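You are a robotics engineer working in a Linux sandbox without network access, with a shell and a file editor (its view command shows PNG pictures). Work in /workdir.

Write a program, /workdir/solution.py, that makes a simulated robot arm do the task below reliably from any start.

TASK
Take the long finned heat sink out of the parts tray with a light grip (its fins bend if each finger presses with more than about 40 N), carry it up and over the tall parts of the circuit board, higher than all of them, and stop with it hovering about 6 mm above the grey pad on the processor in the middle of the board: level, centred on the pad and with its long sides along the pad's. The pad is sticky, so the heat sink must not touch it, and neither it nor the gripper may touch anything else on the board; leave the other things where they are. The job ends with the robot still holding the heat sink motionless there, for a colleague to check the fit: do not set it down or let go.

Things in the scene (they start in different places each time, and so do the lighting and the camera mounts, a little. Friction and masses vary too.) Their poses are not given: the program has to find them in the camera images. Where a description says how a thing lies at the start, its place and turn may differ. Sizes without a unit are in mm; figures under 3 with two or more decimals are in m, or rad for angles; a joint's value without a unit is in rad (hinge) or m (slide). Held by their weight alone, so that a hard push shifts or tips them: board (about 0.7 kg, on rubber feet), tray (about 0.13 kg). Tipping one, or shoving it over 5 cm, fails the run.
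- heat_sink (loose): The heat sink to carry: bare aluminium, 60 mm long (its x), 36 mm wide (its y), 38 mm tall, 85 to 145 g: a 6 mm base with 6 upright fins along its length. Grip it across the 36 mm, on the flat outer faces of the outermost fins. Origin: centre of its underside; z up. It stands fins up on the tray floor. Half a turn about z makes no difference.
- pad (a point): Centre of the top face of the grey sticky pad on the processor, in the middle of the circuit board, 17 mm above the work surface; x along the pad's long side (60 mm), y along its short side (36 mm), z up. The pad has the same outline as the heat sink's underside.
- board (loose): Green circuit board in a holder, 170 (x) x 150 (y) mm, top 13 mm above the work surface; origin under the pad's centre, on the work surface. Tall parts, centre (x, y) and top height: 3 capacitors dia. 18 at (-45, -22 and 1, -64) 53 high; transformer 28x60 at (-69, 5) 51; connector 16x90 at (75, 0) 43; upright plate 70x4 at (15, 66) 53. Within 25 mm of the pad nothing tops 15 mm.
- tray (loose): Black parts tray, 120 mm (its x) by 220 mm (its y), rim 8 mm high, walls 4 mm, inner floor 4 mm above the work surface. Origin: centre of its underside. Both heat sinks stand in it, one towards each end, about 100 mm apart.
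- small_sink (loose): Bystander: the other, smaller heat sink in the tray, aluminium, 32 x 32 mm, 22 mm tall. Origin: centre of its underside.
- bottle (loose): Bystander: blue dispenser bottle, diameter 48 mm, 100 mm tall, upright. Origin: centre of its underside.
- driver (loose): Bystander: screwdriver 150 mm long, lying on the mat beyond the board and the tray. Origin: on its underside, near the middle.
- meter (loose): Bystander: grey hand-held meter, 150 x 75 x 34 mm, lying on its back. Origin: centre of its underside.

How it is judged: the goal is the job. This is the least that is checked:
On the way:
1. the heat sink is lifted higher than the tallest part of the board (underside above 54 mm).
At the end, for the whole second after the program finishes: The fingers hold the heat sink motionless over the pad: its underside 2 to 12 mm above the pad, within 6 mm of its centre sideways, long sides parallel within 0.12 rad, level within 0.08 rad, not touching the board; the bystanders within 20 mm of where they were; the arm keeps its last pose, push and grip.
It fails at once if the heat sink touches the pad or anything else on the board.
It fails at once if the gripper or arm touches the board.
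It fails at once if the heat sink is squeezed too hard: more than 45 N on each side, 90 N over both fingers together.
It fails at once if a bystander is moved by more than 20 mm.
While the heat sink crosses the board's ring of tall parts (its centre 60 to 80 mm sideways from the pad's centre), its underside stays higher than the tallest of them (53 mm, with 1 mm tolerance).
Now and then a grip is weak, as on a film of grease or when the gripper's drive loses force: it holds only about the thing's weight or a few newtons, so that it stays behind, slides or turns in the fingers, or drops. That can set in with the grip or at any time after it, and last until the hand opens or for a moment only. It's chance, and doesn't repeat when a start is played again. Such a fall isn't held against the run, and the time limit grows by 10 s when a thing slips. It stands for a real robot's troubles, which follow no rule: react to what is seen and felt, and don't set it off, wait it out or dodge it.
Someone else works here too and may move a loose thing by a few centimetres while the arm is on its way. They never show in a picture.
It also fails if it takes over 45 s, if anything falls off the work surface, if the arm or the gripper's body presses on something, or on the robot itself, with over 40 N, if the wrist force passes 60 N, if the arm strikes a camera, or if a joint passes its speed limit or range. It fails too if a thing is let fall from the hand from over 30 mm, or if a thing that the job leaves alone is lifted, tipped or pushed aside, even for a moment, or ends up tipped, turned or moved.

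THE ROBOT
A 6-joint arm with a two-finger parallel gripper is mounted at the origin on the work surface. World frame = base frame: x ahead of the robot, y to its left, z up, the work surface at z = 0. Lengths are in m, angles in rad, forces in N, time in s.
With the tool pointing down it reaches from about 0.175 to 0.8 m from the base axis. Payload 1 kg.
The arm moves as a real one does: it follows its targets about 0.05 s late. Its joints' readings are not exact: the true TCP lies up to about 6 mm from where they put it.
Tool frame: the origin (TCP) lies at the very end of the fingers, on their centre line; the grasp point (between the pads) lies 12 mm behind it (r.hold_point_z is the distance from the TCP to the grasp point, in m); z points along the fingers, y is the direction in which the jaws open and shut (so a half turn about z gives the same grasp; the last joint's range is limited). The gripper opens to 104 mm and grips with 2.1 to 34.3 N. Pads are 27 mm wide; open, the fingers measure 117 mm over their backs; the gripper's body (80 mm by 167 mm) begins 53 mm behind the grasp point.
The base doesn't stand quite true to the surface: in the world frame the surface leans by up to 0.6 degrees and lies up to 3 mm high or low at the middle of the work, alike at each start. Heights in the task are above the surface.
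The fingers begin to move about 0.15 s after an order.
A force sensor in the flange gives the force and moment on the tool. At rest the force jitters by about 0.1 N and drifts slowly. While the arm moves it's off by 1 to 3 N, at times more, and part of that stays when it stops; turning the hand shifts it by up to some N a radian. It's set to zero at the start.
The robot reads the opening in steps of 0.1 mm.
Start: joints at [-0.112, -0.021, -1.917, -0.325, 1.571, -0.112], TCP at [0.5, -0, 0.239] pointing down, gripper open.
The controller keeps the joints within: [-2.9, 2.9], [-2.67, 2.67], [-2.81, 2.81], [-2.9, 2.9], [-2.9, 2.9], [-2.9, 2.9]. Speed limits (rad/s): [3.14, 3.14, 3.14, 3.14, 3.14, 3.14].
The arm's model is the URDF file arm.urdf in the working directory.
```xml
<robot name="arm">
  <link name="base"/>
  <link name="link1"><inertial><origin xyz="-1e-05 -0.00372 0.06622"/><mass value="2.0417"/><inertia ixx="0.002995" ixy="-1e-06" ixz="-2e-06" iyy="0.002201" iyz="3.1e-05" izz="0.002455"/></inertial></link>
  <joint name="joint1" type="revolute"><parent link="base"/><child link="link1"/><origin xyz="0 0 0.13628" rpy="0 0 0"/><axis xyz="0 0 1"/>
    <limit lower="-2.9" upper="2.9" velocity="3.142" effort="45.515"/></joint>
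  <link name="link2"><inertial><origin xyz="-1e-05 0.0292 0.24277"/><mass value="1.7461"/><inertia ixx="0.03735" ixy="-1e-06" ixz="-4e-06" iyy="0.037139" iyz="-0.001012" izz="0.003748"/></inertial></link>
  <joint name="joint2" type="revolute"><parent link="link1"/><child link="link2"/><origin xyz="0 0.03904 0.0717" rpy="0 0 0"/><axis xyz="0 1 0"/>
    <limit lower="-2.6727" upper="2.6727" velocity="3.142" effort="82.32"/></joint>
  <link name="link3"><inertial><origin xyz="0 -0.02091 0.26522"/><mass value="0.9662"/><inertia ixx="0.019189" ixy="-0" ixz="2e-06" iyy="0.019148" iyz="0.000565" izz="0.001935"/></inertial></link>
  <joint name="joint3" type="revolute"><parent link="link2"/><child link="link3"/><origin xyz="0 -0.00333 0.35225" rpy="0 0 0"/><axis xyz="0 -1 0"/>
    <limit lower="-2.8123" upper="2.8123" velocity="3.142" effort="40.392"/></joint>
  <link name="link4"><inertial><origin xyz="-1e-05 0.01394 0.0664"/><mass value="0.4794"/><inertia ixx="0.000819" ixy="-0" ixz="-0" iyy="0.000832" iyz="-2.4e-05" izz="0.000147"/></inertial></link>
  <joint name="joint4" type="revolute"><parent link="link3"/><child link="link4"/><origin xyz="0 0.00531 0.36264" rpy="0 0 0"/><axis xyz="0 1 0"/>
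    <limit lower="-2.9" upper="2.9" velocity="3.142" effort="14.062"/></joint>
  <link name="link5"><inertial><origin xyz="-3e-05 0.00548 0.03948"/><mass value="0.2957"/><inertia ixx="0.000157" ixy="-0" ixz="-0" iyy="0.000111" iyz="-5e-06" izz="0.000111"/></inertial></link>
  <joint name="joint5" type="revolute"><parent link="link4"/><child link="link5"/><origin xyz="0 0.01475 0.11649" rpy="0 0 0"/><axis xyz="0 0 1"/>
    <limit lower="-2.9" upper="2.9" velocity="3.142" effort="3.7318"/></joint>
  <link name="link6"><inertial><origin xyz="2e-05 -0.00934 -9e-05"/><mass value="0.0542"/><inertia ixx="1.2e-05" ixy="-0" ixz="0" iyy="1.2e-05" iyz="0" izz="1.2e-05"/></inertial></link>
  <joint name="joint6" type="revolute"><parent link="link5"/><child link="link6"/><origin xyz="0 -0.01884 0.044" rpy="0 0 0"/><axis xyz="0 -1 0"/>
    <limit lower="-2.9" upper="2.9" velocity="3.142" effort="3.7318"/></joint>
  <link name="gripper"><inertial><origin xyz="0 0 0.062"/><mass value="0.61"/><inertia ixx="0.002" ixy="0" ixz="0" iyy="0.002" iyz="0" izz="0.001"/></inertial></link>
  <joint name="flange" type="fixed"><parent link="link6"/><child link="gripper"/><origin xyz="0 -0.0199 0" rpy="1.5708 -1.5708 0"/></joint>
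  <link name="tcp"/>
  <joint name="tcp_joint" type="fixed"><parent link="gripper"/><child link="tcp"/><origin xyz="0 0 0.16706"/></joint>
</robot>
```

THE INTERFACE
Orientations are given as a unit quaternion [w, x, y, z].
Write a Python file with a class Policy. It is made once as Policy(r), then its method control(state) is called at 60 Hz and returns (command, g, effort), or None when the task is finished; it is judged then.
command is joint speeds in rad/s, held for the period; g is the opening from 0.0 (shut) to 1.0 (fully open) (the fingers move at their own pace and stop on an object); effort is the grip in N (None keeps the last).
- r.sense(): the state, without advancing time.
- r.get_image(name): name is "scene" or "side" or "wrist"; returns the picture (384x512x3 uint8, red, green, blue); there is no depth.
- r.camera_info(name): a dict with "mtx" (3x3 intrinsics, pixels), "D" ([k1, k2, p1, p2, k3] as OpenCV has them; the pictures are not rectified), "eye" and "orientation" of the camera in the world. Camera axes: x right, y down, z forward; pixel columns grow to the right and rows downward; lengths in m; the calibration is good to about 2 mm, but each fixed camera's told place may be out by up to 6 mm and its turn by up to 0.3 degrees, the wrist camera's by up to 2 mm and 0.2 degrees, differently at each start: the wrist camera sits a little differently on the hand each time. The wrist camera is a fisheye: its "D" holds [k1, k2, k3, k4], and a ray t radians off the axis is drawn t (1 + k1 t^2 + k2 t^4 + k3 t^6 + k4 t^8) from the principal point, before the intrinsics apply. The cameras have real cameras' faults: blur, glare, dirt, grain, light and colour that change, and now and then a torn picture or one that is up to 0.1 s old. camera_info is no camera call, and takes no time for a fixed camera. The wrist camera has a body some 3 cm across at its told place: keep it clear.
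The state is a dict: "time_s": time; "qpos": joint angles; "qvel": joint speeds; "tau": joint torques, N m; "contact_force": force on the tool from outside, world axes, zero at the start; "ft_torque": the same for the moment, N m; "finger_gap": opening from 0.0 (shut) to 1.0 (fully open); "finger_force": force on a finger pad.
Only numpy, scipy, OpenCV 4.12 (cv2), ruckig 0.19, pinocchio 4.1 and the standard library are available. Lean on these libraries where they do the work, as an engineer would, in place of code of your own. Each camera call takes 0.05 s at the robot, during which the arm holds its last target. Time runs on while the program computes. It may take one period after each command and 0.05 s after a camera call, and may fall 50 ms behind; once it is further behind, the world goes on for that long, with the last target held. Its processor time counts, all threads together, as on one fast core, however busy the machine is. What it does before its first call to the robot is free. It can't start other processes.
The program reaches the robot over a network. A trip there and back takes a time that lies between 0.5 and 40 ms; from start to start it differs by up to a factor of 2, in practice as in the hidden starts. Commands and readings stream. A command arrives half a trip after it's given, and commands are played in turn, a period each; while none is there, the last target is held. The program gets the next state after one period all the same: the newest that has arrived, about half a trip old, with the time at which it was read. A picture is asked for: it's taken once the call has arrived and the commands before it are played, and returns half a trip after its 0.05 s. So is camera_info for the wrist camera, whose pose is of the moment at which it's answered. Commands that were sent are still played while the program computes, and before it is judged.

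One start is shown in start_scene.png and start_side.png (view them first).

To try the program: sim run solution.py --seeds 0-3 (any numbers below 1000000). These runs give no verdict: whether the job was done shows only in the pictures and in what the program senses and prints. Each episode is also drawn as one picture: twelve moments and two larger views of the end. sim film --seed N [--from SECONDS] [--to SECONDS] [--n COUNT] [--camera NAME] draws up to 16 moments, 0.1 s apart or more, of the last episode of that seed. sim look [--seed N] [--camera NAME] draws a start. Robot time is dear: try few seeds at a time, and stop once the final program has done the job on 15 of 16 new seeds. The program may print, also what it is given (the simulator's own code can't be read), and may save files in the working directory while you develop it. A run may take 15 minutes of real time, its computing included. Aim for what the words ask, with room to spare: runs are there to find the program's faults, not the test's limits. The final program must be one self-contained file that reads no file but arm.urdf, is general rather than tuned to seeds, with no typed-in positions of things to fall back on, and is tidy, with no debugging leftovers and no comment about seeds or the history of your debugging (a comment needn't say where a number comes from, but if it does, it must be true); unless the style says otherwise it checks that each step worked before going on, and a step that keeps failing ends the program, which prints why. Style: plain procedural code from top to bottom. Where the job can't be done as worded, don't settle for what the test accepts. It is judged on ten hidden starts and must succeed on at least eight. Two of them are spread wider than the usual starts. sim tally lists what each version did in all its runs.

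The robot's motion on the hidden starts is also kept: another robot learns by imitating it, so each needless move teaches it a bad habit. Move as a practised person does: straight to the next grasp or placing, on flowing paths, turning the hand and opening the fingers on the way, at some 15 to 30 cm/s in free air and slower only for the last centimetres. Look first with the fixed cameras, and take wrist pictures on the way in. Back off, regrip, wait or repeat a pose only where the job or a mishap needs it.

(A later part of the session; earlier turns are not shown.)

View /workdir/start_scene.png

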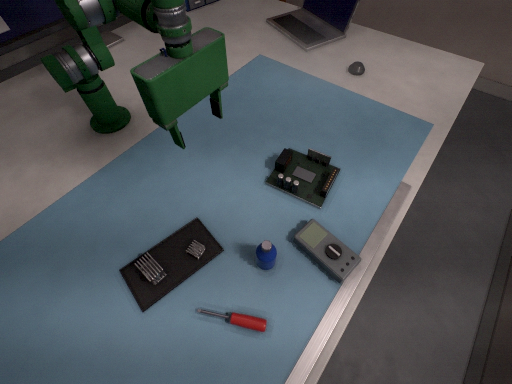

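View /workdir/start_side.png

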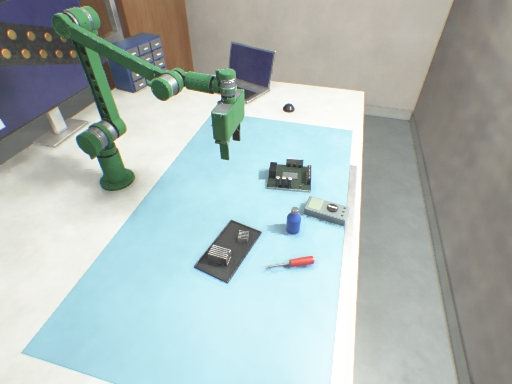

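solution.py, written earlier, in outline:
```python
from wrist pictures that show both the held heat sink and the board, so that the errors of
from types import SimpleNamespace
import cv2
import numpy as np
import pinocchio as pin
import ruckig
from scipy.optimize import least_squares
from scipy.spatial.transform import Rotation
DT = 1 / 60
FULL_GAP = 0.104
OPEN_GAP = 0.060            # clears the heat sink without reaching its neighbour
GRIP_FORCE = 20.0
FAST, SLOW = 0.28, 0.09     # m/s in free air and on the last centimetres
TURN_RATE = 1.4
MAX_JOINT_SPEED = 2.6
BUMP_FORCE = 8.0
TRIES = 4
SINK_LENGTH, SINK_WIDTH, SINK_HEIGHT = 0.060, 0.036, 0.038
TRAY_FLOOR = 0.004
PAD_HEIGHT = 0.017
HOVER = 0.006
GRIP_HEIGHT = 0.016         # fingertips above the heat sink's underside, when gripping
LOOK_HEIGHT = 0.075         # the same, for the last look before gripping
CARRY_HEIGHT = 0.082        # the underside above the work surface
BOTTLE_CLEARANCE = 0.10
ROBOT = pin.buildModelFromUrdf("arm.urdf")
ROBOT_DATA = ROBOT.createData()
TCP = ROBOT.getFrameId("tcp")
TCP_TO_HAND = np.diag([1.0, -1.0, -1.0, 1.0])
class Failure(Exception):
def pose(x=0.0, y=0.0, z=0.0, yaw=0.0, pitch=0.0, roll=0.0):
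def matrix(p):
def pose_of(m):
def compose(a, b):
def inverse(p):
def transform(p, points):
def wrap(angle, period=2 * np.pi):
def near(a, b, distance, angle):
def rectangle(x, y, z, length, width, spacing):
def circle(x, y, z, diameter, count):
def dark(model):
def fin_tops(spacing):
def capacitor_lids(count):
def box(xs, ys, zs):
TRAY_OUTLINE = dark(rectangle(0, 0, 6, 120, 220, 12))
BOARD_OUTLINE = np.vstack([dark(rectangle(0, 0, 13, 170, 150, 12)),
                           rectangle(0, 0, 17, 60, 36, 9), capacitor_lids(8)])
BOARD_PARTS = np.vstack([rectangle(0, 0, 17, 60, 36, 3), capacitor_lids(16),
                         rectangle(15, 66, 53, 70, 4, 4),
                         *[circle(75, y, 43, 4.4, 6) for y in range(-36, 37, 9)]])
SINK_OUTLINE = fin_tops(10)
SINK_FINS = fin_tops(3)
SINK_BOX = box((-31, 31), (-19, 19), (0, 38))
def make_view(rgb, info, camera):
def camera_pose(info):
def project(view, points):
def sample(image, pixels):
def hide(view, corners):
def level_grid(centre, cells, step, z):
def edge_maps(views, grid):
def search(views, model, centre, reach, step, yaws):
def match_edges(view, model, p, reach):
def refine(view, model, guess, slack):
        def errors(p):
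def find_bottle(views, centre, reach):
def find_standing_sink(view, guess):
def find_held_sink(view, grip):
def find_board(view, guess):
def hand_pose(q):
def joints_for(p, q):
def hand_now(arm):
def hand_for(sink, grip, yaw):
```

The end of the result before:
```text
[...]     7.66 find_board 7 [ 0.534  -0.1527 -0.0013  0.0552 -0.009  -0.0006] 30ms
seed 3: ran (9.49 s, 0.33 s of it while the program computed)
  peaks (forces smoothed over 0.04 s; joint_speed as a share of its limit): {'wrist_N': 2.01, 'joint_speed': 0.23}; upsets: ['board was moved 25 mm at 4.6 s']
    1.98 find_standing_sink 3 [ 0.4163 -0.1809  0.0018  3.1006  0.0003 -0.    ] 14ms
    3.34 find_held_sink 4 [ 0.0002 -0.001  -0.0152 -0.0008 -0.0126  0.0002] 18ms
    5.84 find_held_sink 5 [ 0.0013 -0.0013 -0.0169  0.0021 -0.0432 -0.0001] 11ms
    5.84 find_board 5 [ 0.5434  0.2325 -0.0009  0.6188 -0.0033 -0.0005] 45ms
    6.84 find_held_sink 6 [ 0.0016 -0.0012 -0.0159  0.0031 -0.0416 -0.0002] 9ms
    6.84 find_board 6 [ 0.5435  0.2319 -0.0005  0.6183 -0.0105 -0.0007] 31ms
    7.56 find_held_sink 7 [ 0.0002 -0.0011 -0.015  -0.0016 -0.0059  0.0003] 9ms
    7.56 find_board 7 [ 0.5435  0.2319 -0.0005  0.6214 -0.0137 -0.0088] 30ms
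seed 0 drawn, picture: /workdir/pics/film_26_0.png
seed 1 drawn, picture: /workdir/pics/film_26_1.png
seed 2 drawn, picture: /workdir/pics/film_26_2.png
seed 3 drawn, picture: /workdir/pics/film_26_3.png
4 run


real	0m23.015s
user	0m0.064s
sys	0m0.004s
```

```bash
cd /workdir; cat > dev/show.py <<'E'
import sys,pickle,cv2,numpy as np
rows=[]
for s in sys.argv[2:]:
    L=pickle.load(open('/workdir/data/run_%s.pkl'%s,'rb'))['views']
    rows.append(np.hstack([(255*(L[min(int(i),len(L)-1)]['rgb']/255.)**.7).astype('u1')[...,::-1] for i in sys.argv[1].split(',')]))
cv2.imwrite('/workdir/pics/a.png',np.vstack(rows))
E
python3 dev/show.py 3,4,5,7 0 1 2 3
```

View /workdir/pics/a.png

View /workdir/pics/film_26_2.png

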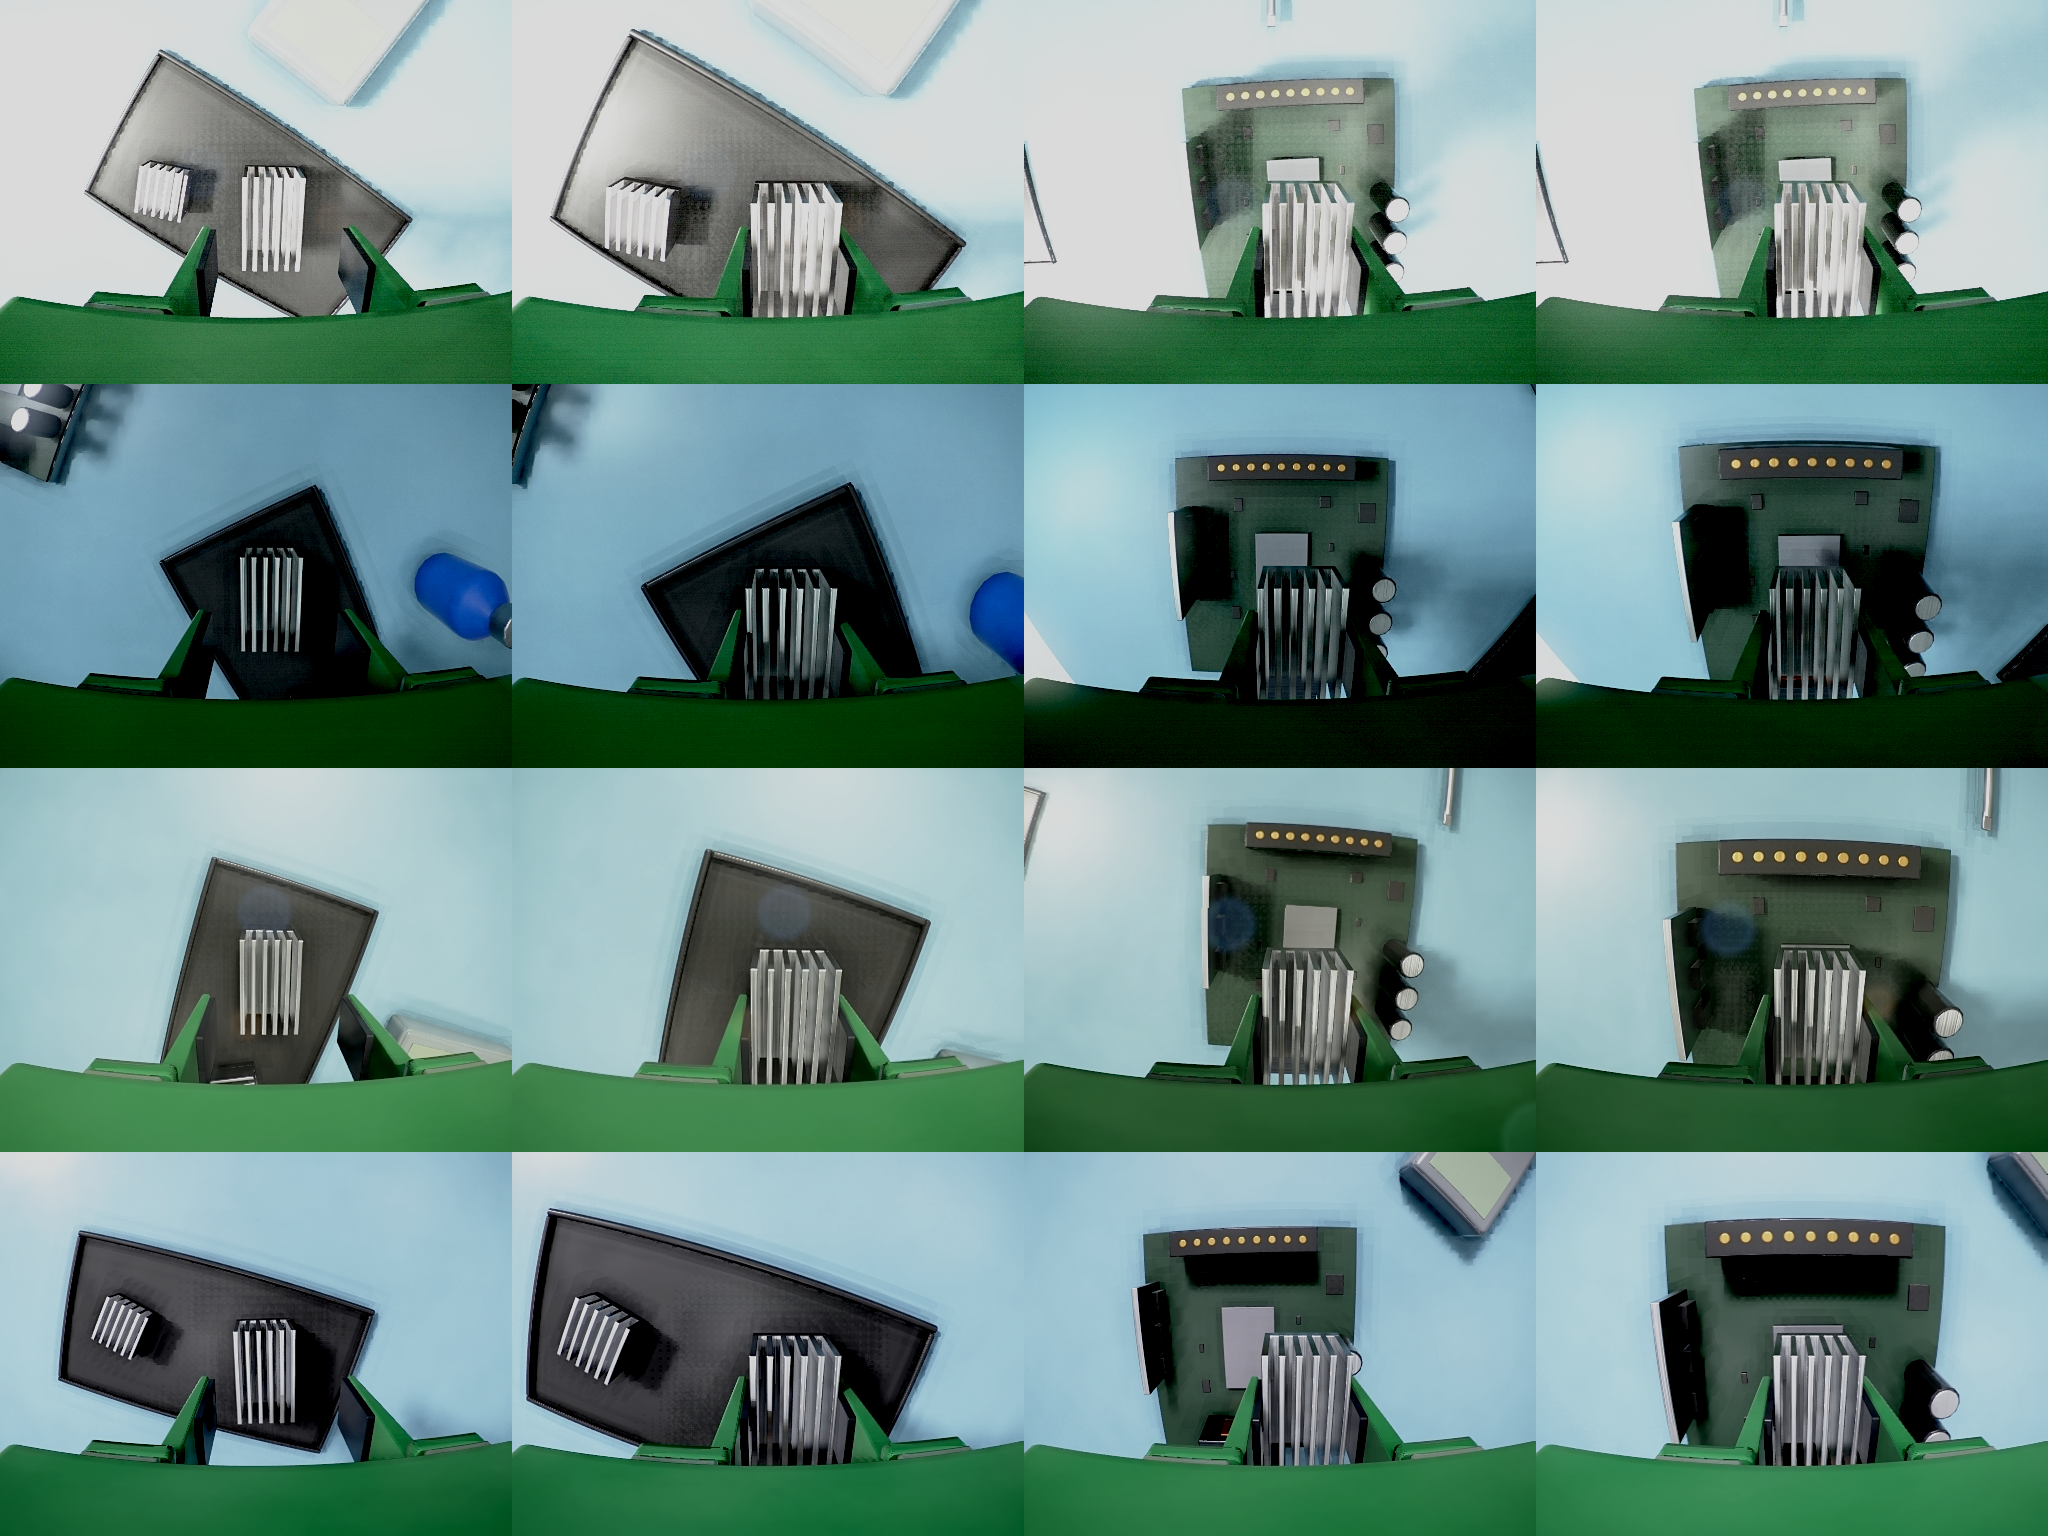

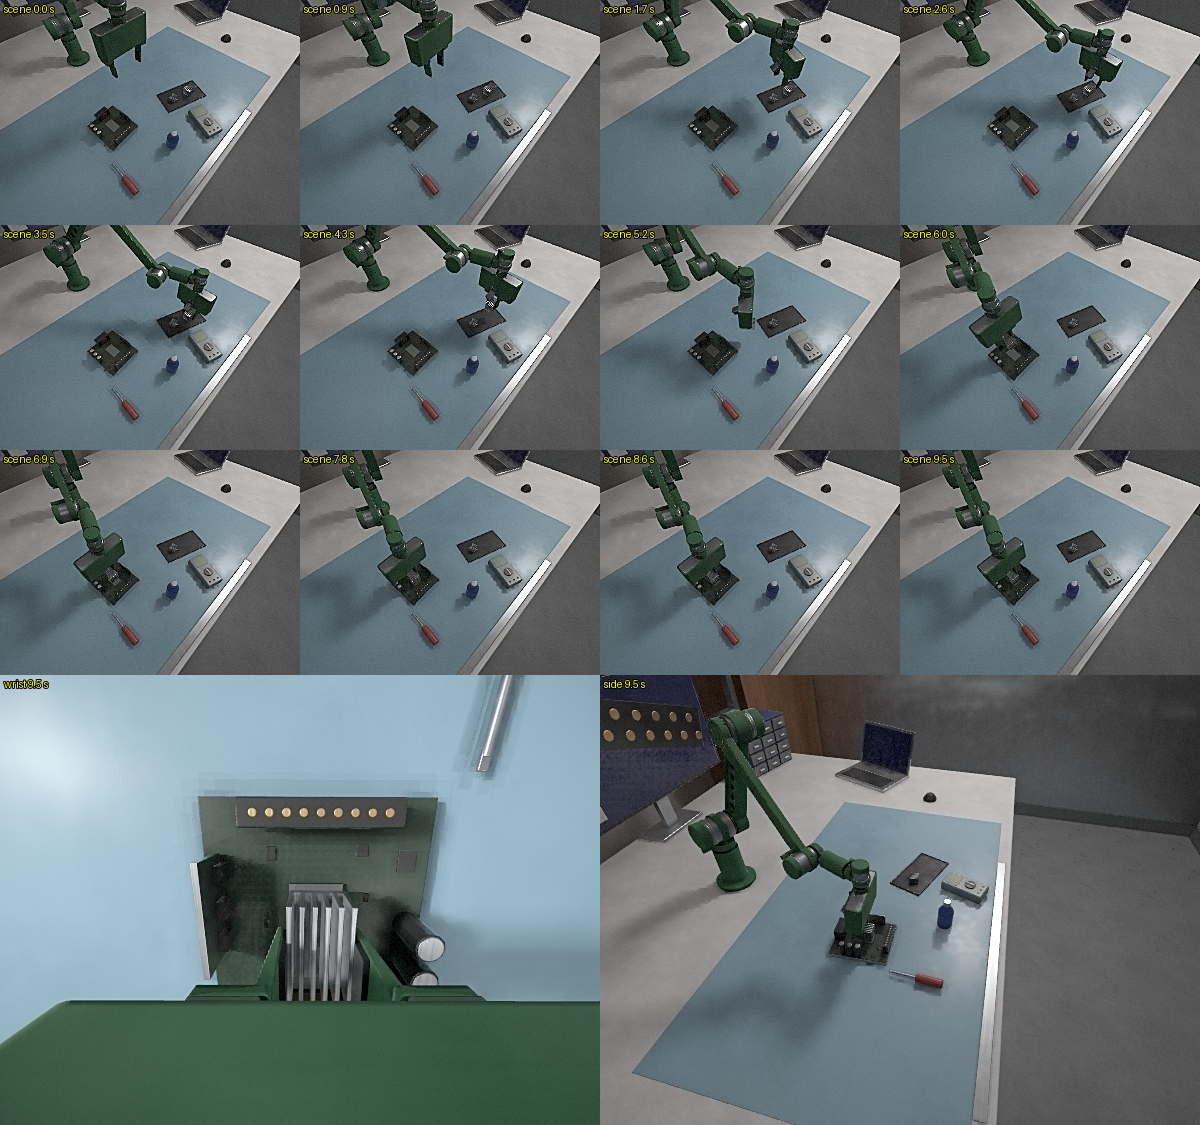

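```bash
cd /workdir; python3 - <<'E'
import pickle,cv2,numpy as np
import solution as S
np.set_printoptions(precision=4,suppress=True,linewidth=200)
rows=[]
for i in (4,5):
    r=[]
    for s in range(4):
        L=pickle.load(open('data/run_%s.pkl'%s,'rb'))['views']
        r.append(cv2.resize((255*(L[i]['rgb'][165:325,220:345]/255.)**.7).astype('u1')[...,::-1],None,fx=4,fy=4,interpolation=cv2.INTER_CUBIC))
    rows.append(np.hstack(r))
cv2.imwrite('pics/a.png',np.vstack(rows))
L=pickle.load(open('data/run_2.pkl','rb'))
for st,o in L['states'][::5]:
    print('%.2f'%st['time_s'],S.hand_pose(st['qpos']),'%.1f %.1f'%(st['finger_gap']*104,st['finger_force']),st['contact_force'].round(2),np.abs(st['qvel']).max().round(3))
E
```

View /workdir/pics/a.png

```text
0.00 [0.499  0.0005 0.237  0.0002 0.0063 0.0023] 104.0 0.0 [0. 0. 0.] 0.001
0.57 [0.4991 0.0005 0.237  0.0002 0.0062 0.0023] 104.0 0.0 [-0.05  0.06  0.08] 0.001
0.66 [0.4995 0.0005 0.2372 0.0024 0.0046 0.0021] 104.0 0.0 [-0.22  0.41  0.12] 0.067
0.74 [ 0.502   0.0021  0.2359  0.0213  0.0019 -0.0019] 94.2 0.0 [-0.42 -0.65  0.17] 0.258
0.82 [ 0.5066  0.0101  0.2312  0.0696  0.0012 -0.0024] 72.9 0.0 [ 0.14 -0.73  1.67] 0.499
0.91 [ 0.5139  0.0228  0.2232  0.1472  0.0012 -0.0024] 62.3 0.0 [ 1.26 -1.87  0.53] 0.726
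0.99 [ 0.5232  0.0392  0.2127  0.2471  0.0015 -0.0023] 60.3 0.0 [0.23 0.57 1.61] 0.866
1.07 [ 0.5332  0.0573  0.2013  0.3556  0.0016 -0.0012] 60.1 0.0 [-0.28 -1.1   0.73] 0.909
1.16 [ 0.5434  0.0756  0.19    0.4653  0.001  -0.0002] 60.1 0.0 [-1.   -0.65  0.87] 0.931
1.24 [ 0.5536  0.0935  0.1788  0.5754  0.0005 -0.0001] 60.1 0.0 [-0.09  0.55  0.26] 0.951
1.32 [ 0.5638  0.1112  0.1676  0.6855  0.0002 -0.0005] 60.1 0.0 [-0.5  -0.85 -1.06] 0.974
1.41 [ 0.574   0.1289  0.1563  0.796  -0.0002 -0.0009] 60.1 0.0 [ 0.61 -1.37 -1.74] 0.991
1.49 [ 0.5843  0.1466  0.1451  0.9066 -0.0004 -0.0014] 60.1 0.0 [ 1.34  0.27 -0.92] 0.978
1.57 [ 0.5945  0.1644  0.1339  1.0152 -0.0007 -0.0018] 60.1 0.0 [-0.81  2.17  0.62] 1.005
1.66 [ 0.6047  0.1821  0.1227  1.125  -0.0008 -0.0023] 60.1 0.0 [-1.23  0.61 -0.49] 1.029
1.74 [ 0.6149  0.1998  0.1115  1.234  -0.0009 -0.0027] 60.1 0.0 [-0.91  0.24 -0.13] 1.034
1.82 [ 0.6247  0.2172  0.1005  1.3401 -0.0007 -0.0029] 60.1 0.0 [ 0.94  1.81 -1.27] 0.956
1.91 [ 0.6324  0.2331  0.091   1.4318 -0.0004 -0.0026] 60.1 0.0 [-1.37  0.91  1.67] 0.735
1.99 [ 0.6374  0.2451  0.0844  1.4967 -0.0014 -0.0024] 60.1 0.0 [-1.73  2.7  -0.84] 0.459
2.08 [ 0.6407  0.2505  0.081   1.5298 -0.0014 -0.0032] 60.1 0.0 [-0.28  1.86 -0.78] 0.184
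2.16 [ 0.6421  0.2516  0.0803  1.5389 -0.0011 -0.0042] 60.1 0.0 [-0.82  1.65  0.17] 0.028
2.33 [ 0.6428  0.2508  0.0807  1.5383 -0.0008 -0.0057] 60.1 0.0 [-1.15  1.86  0.26] 0.009
2.41 [ 0.6431  0.2502  0.0807  1.5373 -0.0008 -0.0061] 60.1 0.0 [-1.21  2.01  0.27] 0.012
2.49 [ 0.6439  0.2497  0.0804  1.5356 -0.0013 -0.008 ] 60.1 0.0 [-1.15  2.    0.23] 0.073
2.58 [ 0.645   0.2494  0.0765  1.5333 -0.002  -0.0101] 60.1 0.0 [-0.69  2.18  1.85] 0.171
2.66 [ 0.6447  0.2485  0.0672  1.5302 -0.0011 -0.0072] 60.1 0.0 [-1.48  2.24 -0.12] 0.2
2.74 [ 0.6438  0.248   0.0565  1.5282  0.0018 -0.004 ] 60.1 0.0 [ 0.    2.54 -0.49] 0.218
2.83 [ 0.6431  0.2485  0.0466  1.5271  0.     -0.0014] 60.1 0.0 [-1.95  1.64 -0.66] 0.209
2.91 [ 0.6428  0.2487  0.038   1.5271  0.0002 -0.0006] 60.1 0.0 [-1.31  2.54 -0.41] 0.192
2.99 [ 0.6427  0.2491  0.0306  1.5277  0.0001 -0.0011] 60.1 0.0 [-0.    1.26  0.63] 0.181
3.08 [ 0.6424  0.2494  0.0236  1.5282  0.0002 -0.0006] 60.1 0.0 [-0.63  1.76  0.09] 0.129
3.16 [0.642  0.2495 0.0193 1.5285 0.0006 0.0005] 60.1 0.0 [-0.31  1.7   0.4 ] 0.046
3.24 [ 0.6422  0.2498  0.019   1.5288  0.0002 -0.0007] 60.1 0.0 [-0.37  1.47  0.56] 0.016
3.33 [ 0.6422  0.2499  0.0191  1.5289  0.0002 -0.0008] 60.1 0.0 [-0.26  1.52  0.79] 0.005
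3.41 [ 0.6422  0.2499  0.019   1.529   0.0002 -0.0008] 60.1 0.0 [-0.25  1.92  0.61] 0.004
3.49 [ 0.6422  0.2499  0.019   1.529   0.0002 -0.0007] 56.7 0.0 [-0.4   1.59  0.43] 0.005
3.58 [ 0.642   0.2501  0.019   1.5287 -0.0006 -0.    ] 37.9 0.0 [-2.26  2.33  0.85] 0.133
3.74 [ 0.6422  0.25    0.019   1.527   0.0004 -0.0009] 36.1 19.9 [-0.36  1.49 -0.11] 0.009
3.83 [ 0.6421  0.2499  0.019   1.5271  0.0003 -0.0006] 36.1 19.9 [-0.14  1.88  0.47] 0.026
3.91 [0.641  0.2496 0.0205 1.5273 0.0019 0.0041] 36.1 19.9 [-0.53  2.44 -1.24] 0.147
3.99 [0.6404 0.2494 0.0289 1.5278 0.0024 0.0056] 36.1 19.9 [ 0.04  2.65 -2.3 ] 0.298
4.08 [0.6406 0.2495 0.0438 1.5279 0.0021 0.0046] 36.1 19.9 [ 0.84  1.37 -2.48] 0.389
4.16 [0.6412 0.2496 0.0616 1.5279 0.0013 0.0023] 36.1 19.9 [-2.56  2.41 -0.72] 0.411
4.24 [ 0.641   0.2495  0.0784  1.5261  0.0005 -0.0001] 36.1 19.9 [-0.17  1.65 -0.99] 0.327
4.33 [ 0.6392  0.2482  0.0916  1.5114 -0.003  -0.0033] 36.1 19.9 [ 0.24  4.29 -0.73] 0.321
4.41 [ 0.6361  0.2368  0.0979  1.4704 -0.0015 -0.0047] 36.1 19.9 [-1.66  2.73 -0.75] 0.417
4.49 [ 0.6304  0.2193  0.0984  1.4081 -0.0001 -0.0024] 36.1 19.9 [-1.98  4.14  0.23] 0.578
4.58 [ 0.6237  0.1977  0.0978  1.3313  0.0016 -0.001 ] 36.1 19.9 [-0.    3.04 -0.86] 0.604
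4.66 [ 0.6169  0.1749  0.0977  1.2501  0.0026 -0.0008] 36.1 19.9 [-0.08  2.28  0.35] 0.581
4.74 [ 0.6103  0.152   0.0978  1.1684  0.0032 -0.0008] 36.1 19.9 [0.92 1.39 0.16] 0.567
4.83 [ 0.6036  0.1289  0.0979  1.0864  0.0038 -0.0008] 36.1 19.9 [ 0.56  3.32 -1.51] 0.553
4.91 [ 0.5969  0.1058  0.098   1.0042  0.0045 -0.0008] 36.1 19.9 [-0.12  0.74 -1.9 ] 0.539
4.99 [ 0.5901  0.0826  0.0981  0.9222  0.0063 -0.0019] 36.1 19.9 [-0.93  0.65 -3.59] 0.527
5.08 [ 0.5832  0.0607  0.0982  0.8416  0.0055 -0.0007] 36.1 19.9 [ 0.79  1.94 -2.47] 0.519
5.16 [ 0.5762  0.0385  0.0982  0.7612  0.0065 -0.001 ] 36.1 19.9 [-0.43  0.4  -1.12] 0.5
5.24 [ 0.5693  0.0163  0.0983  0.6806  0.007  -0.0008] 36.1 19.9 [ 0.77  1.78 -1.63] 0.487
5.33 [ 0.5624 -0.0059  0.0984  0.6     0.0076 -0.0007] 36.1 19.9 [ 1.26  1.87 -1.82] 0.49
5.41 [ 0.5555 -0.0282  0.0985  0.5193  0.0083 -0.0007] 36.1 19.9 [-1.34  2.97 -1.48] 0.498
5.49 [ 0.5486 -0.0504  0.0985  0.4387  0.0089 -0.0007] 36.1 19.9 [-0.74  1.45 -1.24] 0.504
5.58 [ 0.5417 -0.0725  0.0986  0.3582  0.0096 -0.0006] 36.1 19.9 [-0.94  2.49 -0.38] 0.508
5.66 [ 0.5349 -0.0945  0.0987  0.2782  0.0103 -0.0006] 36.1 19.9 [-0.35  0.51 -2.34] 0.509
5.74 [ 0.5282 -0.1164  0.0987  0.2015  0.0134 -0.0052] 36.1 19.9 [ 0.95 -1.96 -0.37] 0.424
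5.83 [ 0.5235 -0.1315  0.0988  0.1454  0.0134 -0.0046] 36.1 19.9 [ 0.16 -0.06 -1.05] 0.286
5.91 [ 0.5206 -0.1404  0.0987  0.1132  0.0131 -0.0036] 36.1 19.9 [ 0.3  -1.23 -0.45] 0.145
5.99 [ 0.5194 -0.1437  0.0986  0.1008  0.0128 -0.0023] 36.1 19.9 [ 0.1   0.14 -1.  ] 0.035
6.08 [ 0.5192 -0.1439  0.0984  0.0993  0.0123 -0.0009] 36.1 19.9 [ 0.05  0.34 -0.56] 0.039
6.24 [ 0.5195 -0.1426  0.0983  0.1006  0.0113  0.0015] 36.1 19.9 [ 0.18 -0.17 -0.87] 0.013
6.33 [ 0.5198 -0.142   0.0984  0.1018  0.0106  0.0016] 36.1 19.9 [ 0.15 -0.1  -0.79] 0.036
6.41 [ 0.5206 -0.1424  0.0955  0.0988  0.0139  0.001 ] 36.1 19.9 [-0.57 -0.2  -0.61] 0.186
6.49 [ 0.5226 -0.1444  0.0891  0.0891  0.0207  0.0023] 36.1 19.9 [ 0.22  0.03 -0.1 ] 0.273
6.58 [ 0.5251 -0.1467  0.082   0.0781  0.0281  0.003 ] 36.1 19.9 [ 0.52 -0.14 -1.63] 0.278
6.66 [ 0.5279 -0.1489  0.075   0.0674  0.0348  0.0037] 36.1 19.9 [-0.71 -0.85 -1.31] 0.271
6.74 [ 0.5303 -0.1507  0.0687  0.0577  0.0413  0.0045] 36.1 19.9 [ 1.28  0.11 -1.14] 0.204
6.83 [ 0.5314 -0.152   0.0651  0.0521  0.045   0.005 ] 36.1 19.9 [ 0.64  0.05 -0.53] 0.062
6.91 [ 0.5317 -0.1529  0.0649  0.0501  0.0447  0.0045] 36.1 19.9 [-0.24  0.26 -0.37] 0.011
7.08 [ 0.5318 -0.1533  0.0651  0.0495  0.0443  0.0042] 36.1 19.9 [ 0.04  0.25 -0.65] 0.003
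7.16 [ 0.5321 -0.1531  0.0652  0.0499  0.0434  0.0038] 36.1 19.9 [-0.18  0.1  -0.36] 0.064
7.24 [ 0.5338 -0.1532  0.0642  0.0514  0.0365  0.0008] 36.1 19.9 [ 0.01 -0.56  0.46] 0.263
7.33 [ 0.5342 -0.1521  0.0581  0.055   0.0298  0.0005] 36.1 19.9 [-0.78 -0.08 -0.5 ] 0.377
7.41 [ 0.5342 -0.151   0.0501  0.0586  0.0228  0.0002] 36.1 19.9 [-0.1  -0.92 -0.67] 0.387
7.49 [ 0.534  -0.1505  0.0434  0.0609  0.017   0.0002] 36.1 19.9 [ 0.33 -0.03 -0.78] 0.245
7.58 [ 0.5337 -0.1501  0.0403  0.062   0.0148  0.0004] 36.1 19.9 [ 0.19 -0.25 -0.57] 0.065
7.66 [ 0.534  -0.1501  0.0402  0.0623  0.0132 -0.    ] 36.1 19.9 [ 0.36 -0.23 -0.34] 0.011
7.83 [ 0.5338 -0.15    0.04    0.0624  0.0137  0.0003] 36.1 19.9 [-0.19 -0.15 -0.69] 0.002
7.91 [ 0.5328 -0.1498  0.0393  0.0623  0.0184  0.0017] 36.1 19.9 [-0.39 -0.59 -0.37] 0.184
7.99 [ 0.5308 -0.1504  0.0382  0.0607  0.0317  0.003 ] 36.1 19.9 [-0.16  0.19 -0.55] 0.165
8.07 [ 0.5307 -0.1511  0.0384  0.0594  0.0363  0.0027] 36.1 19.9 [ 0.22  0.27 -0.16] 0.031
```

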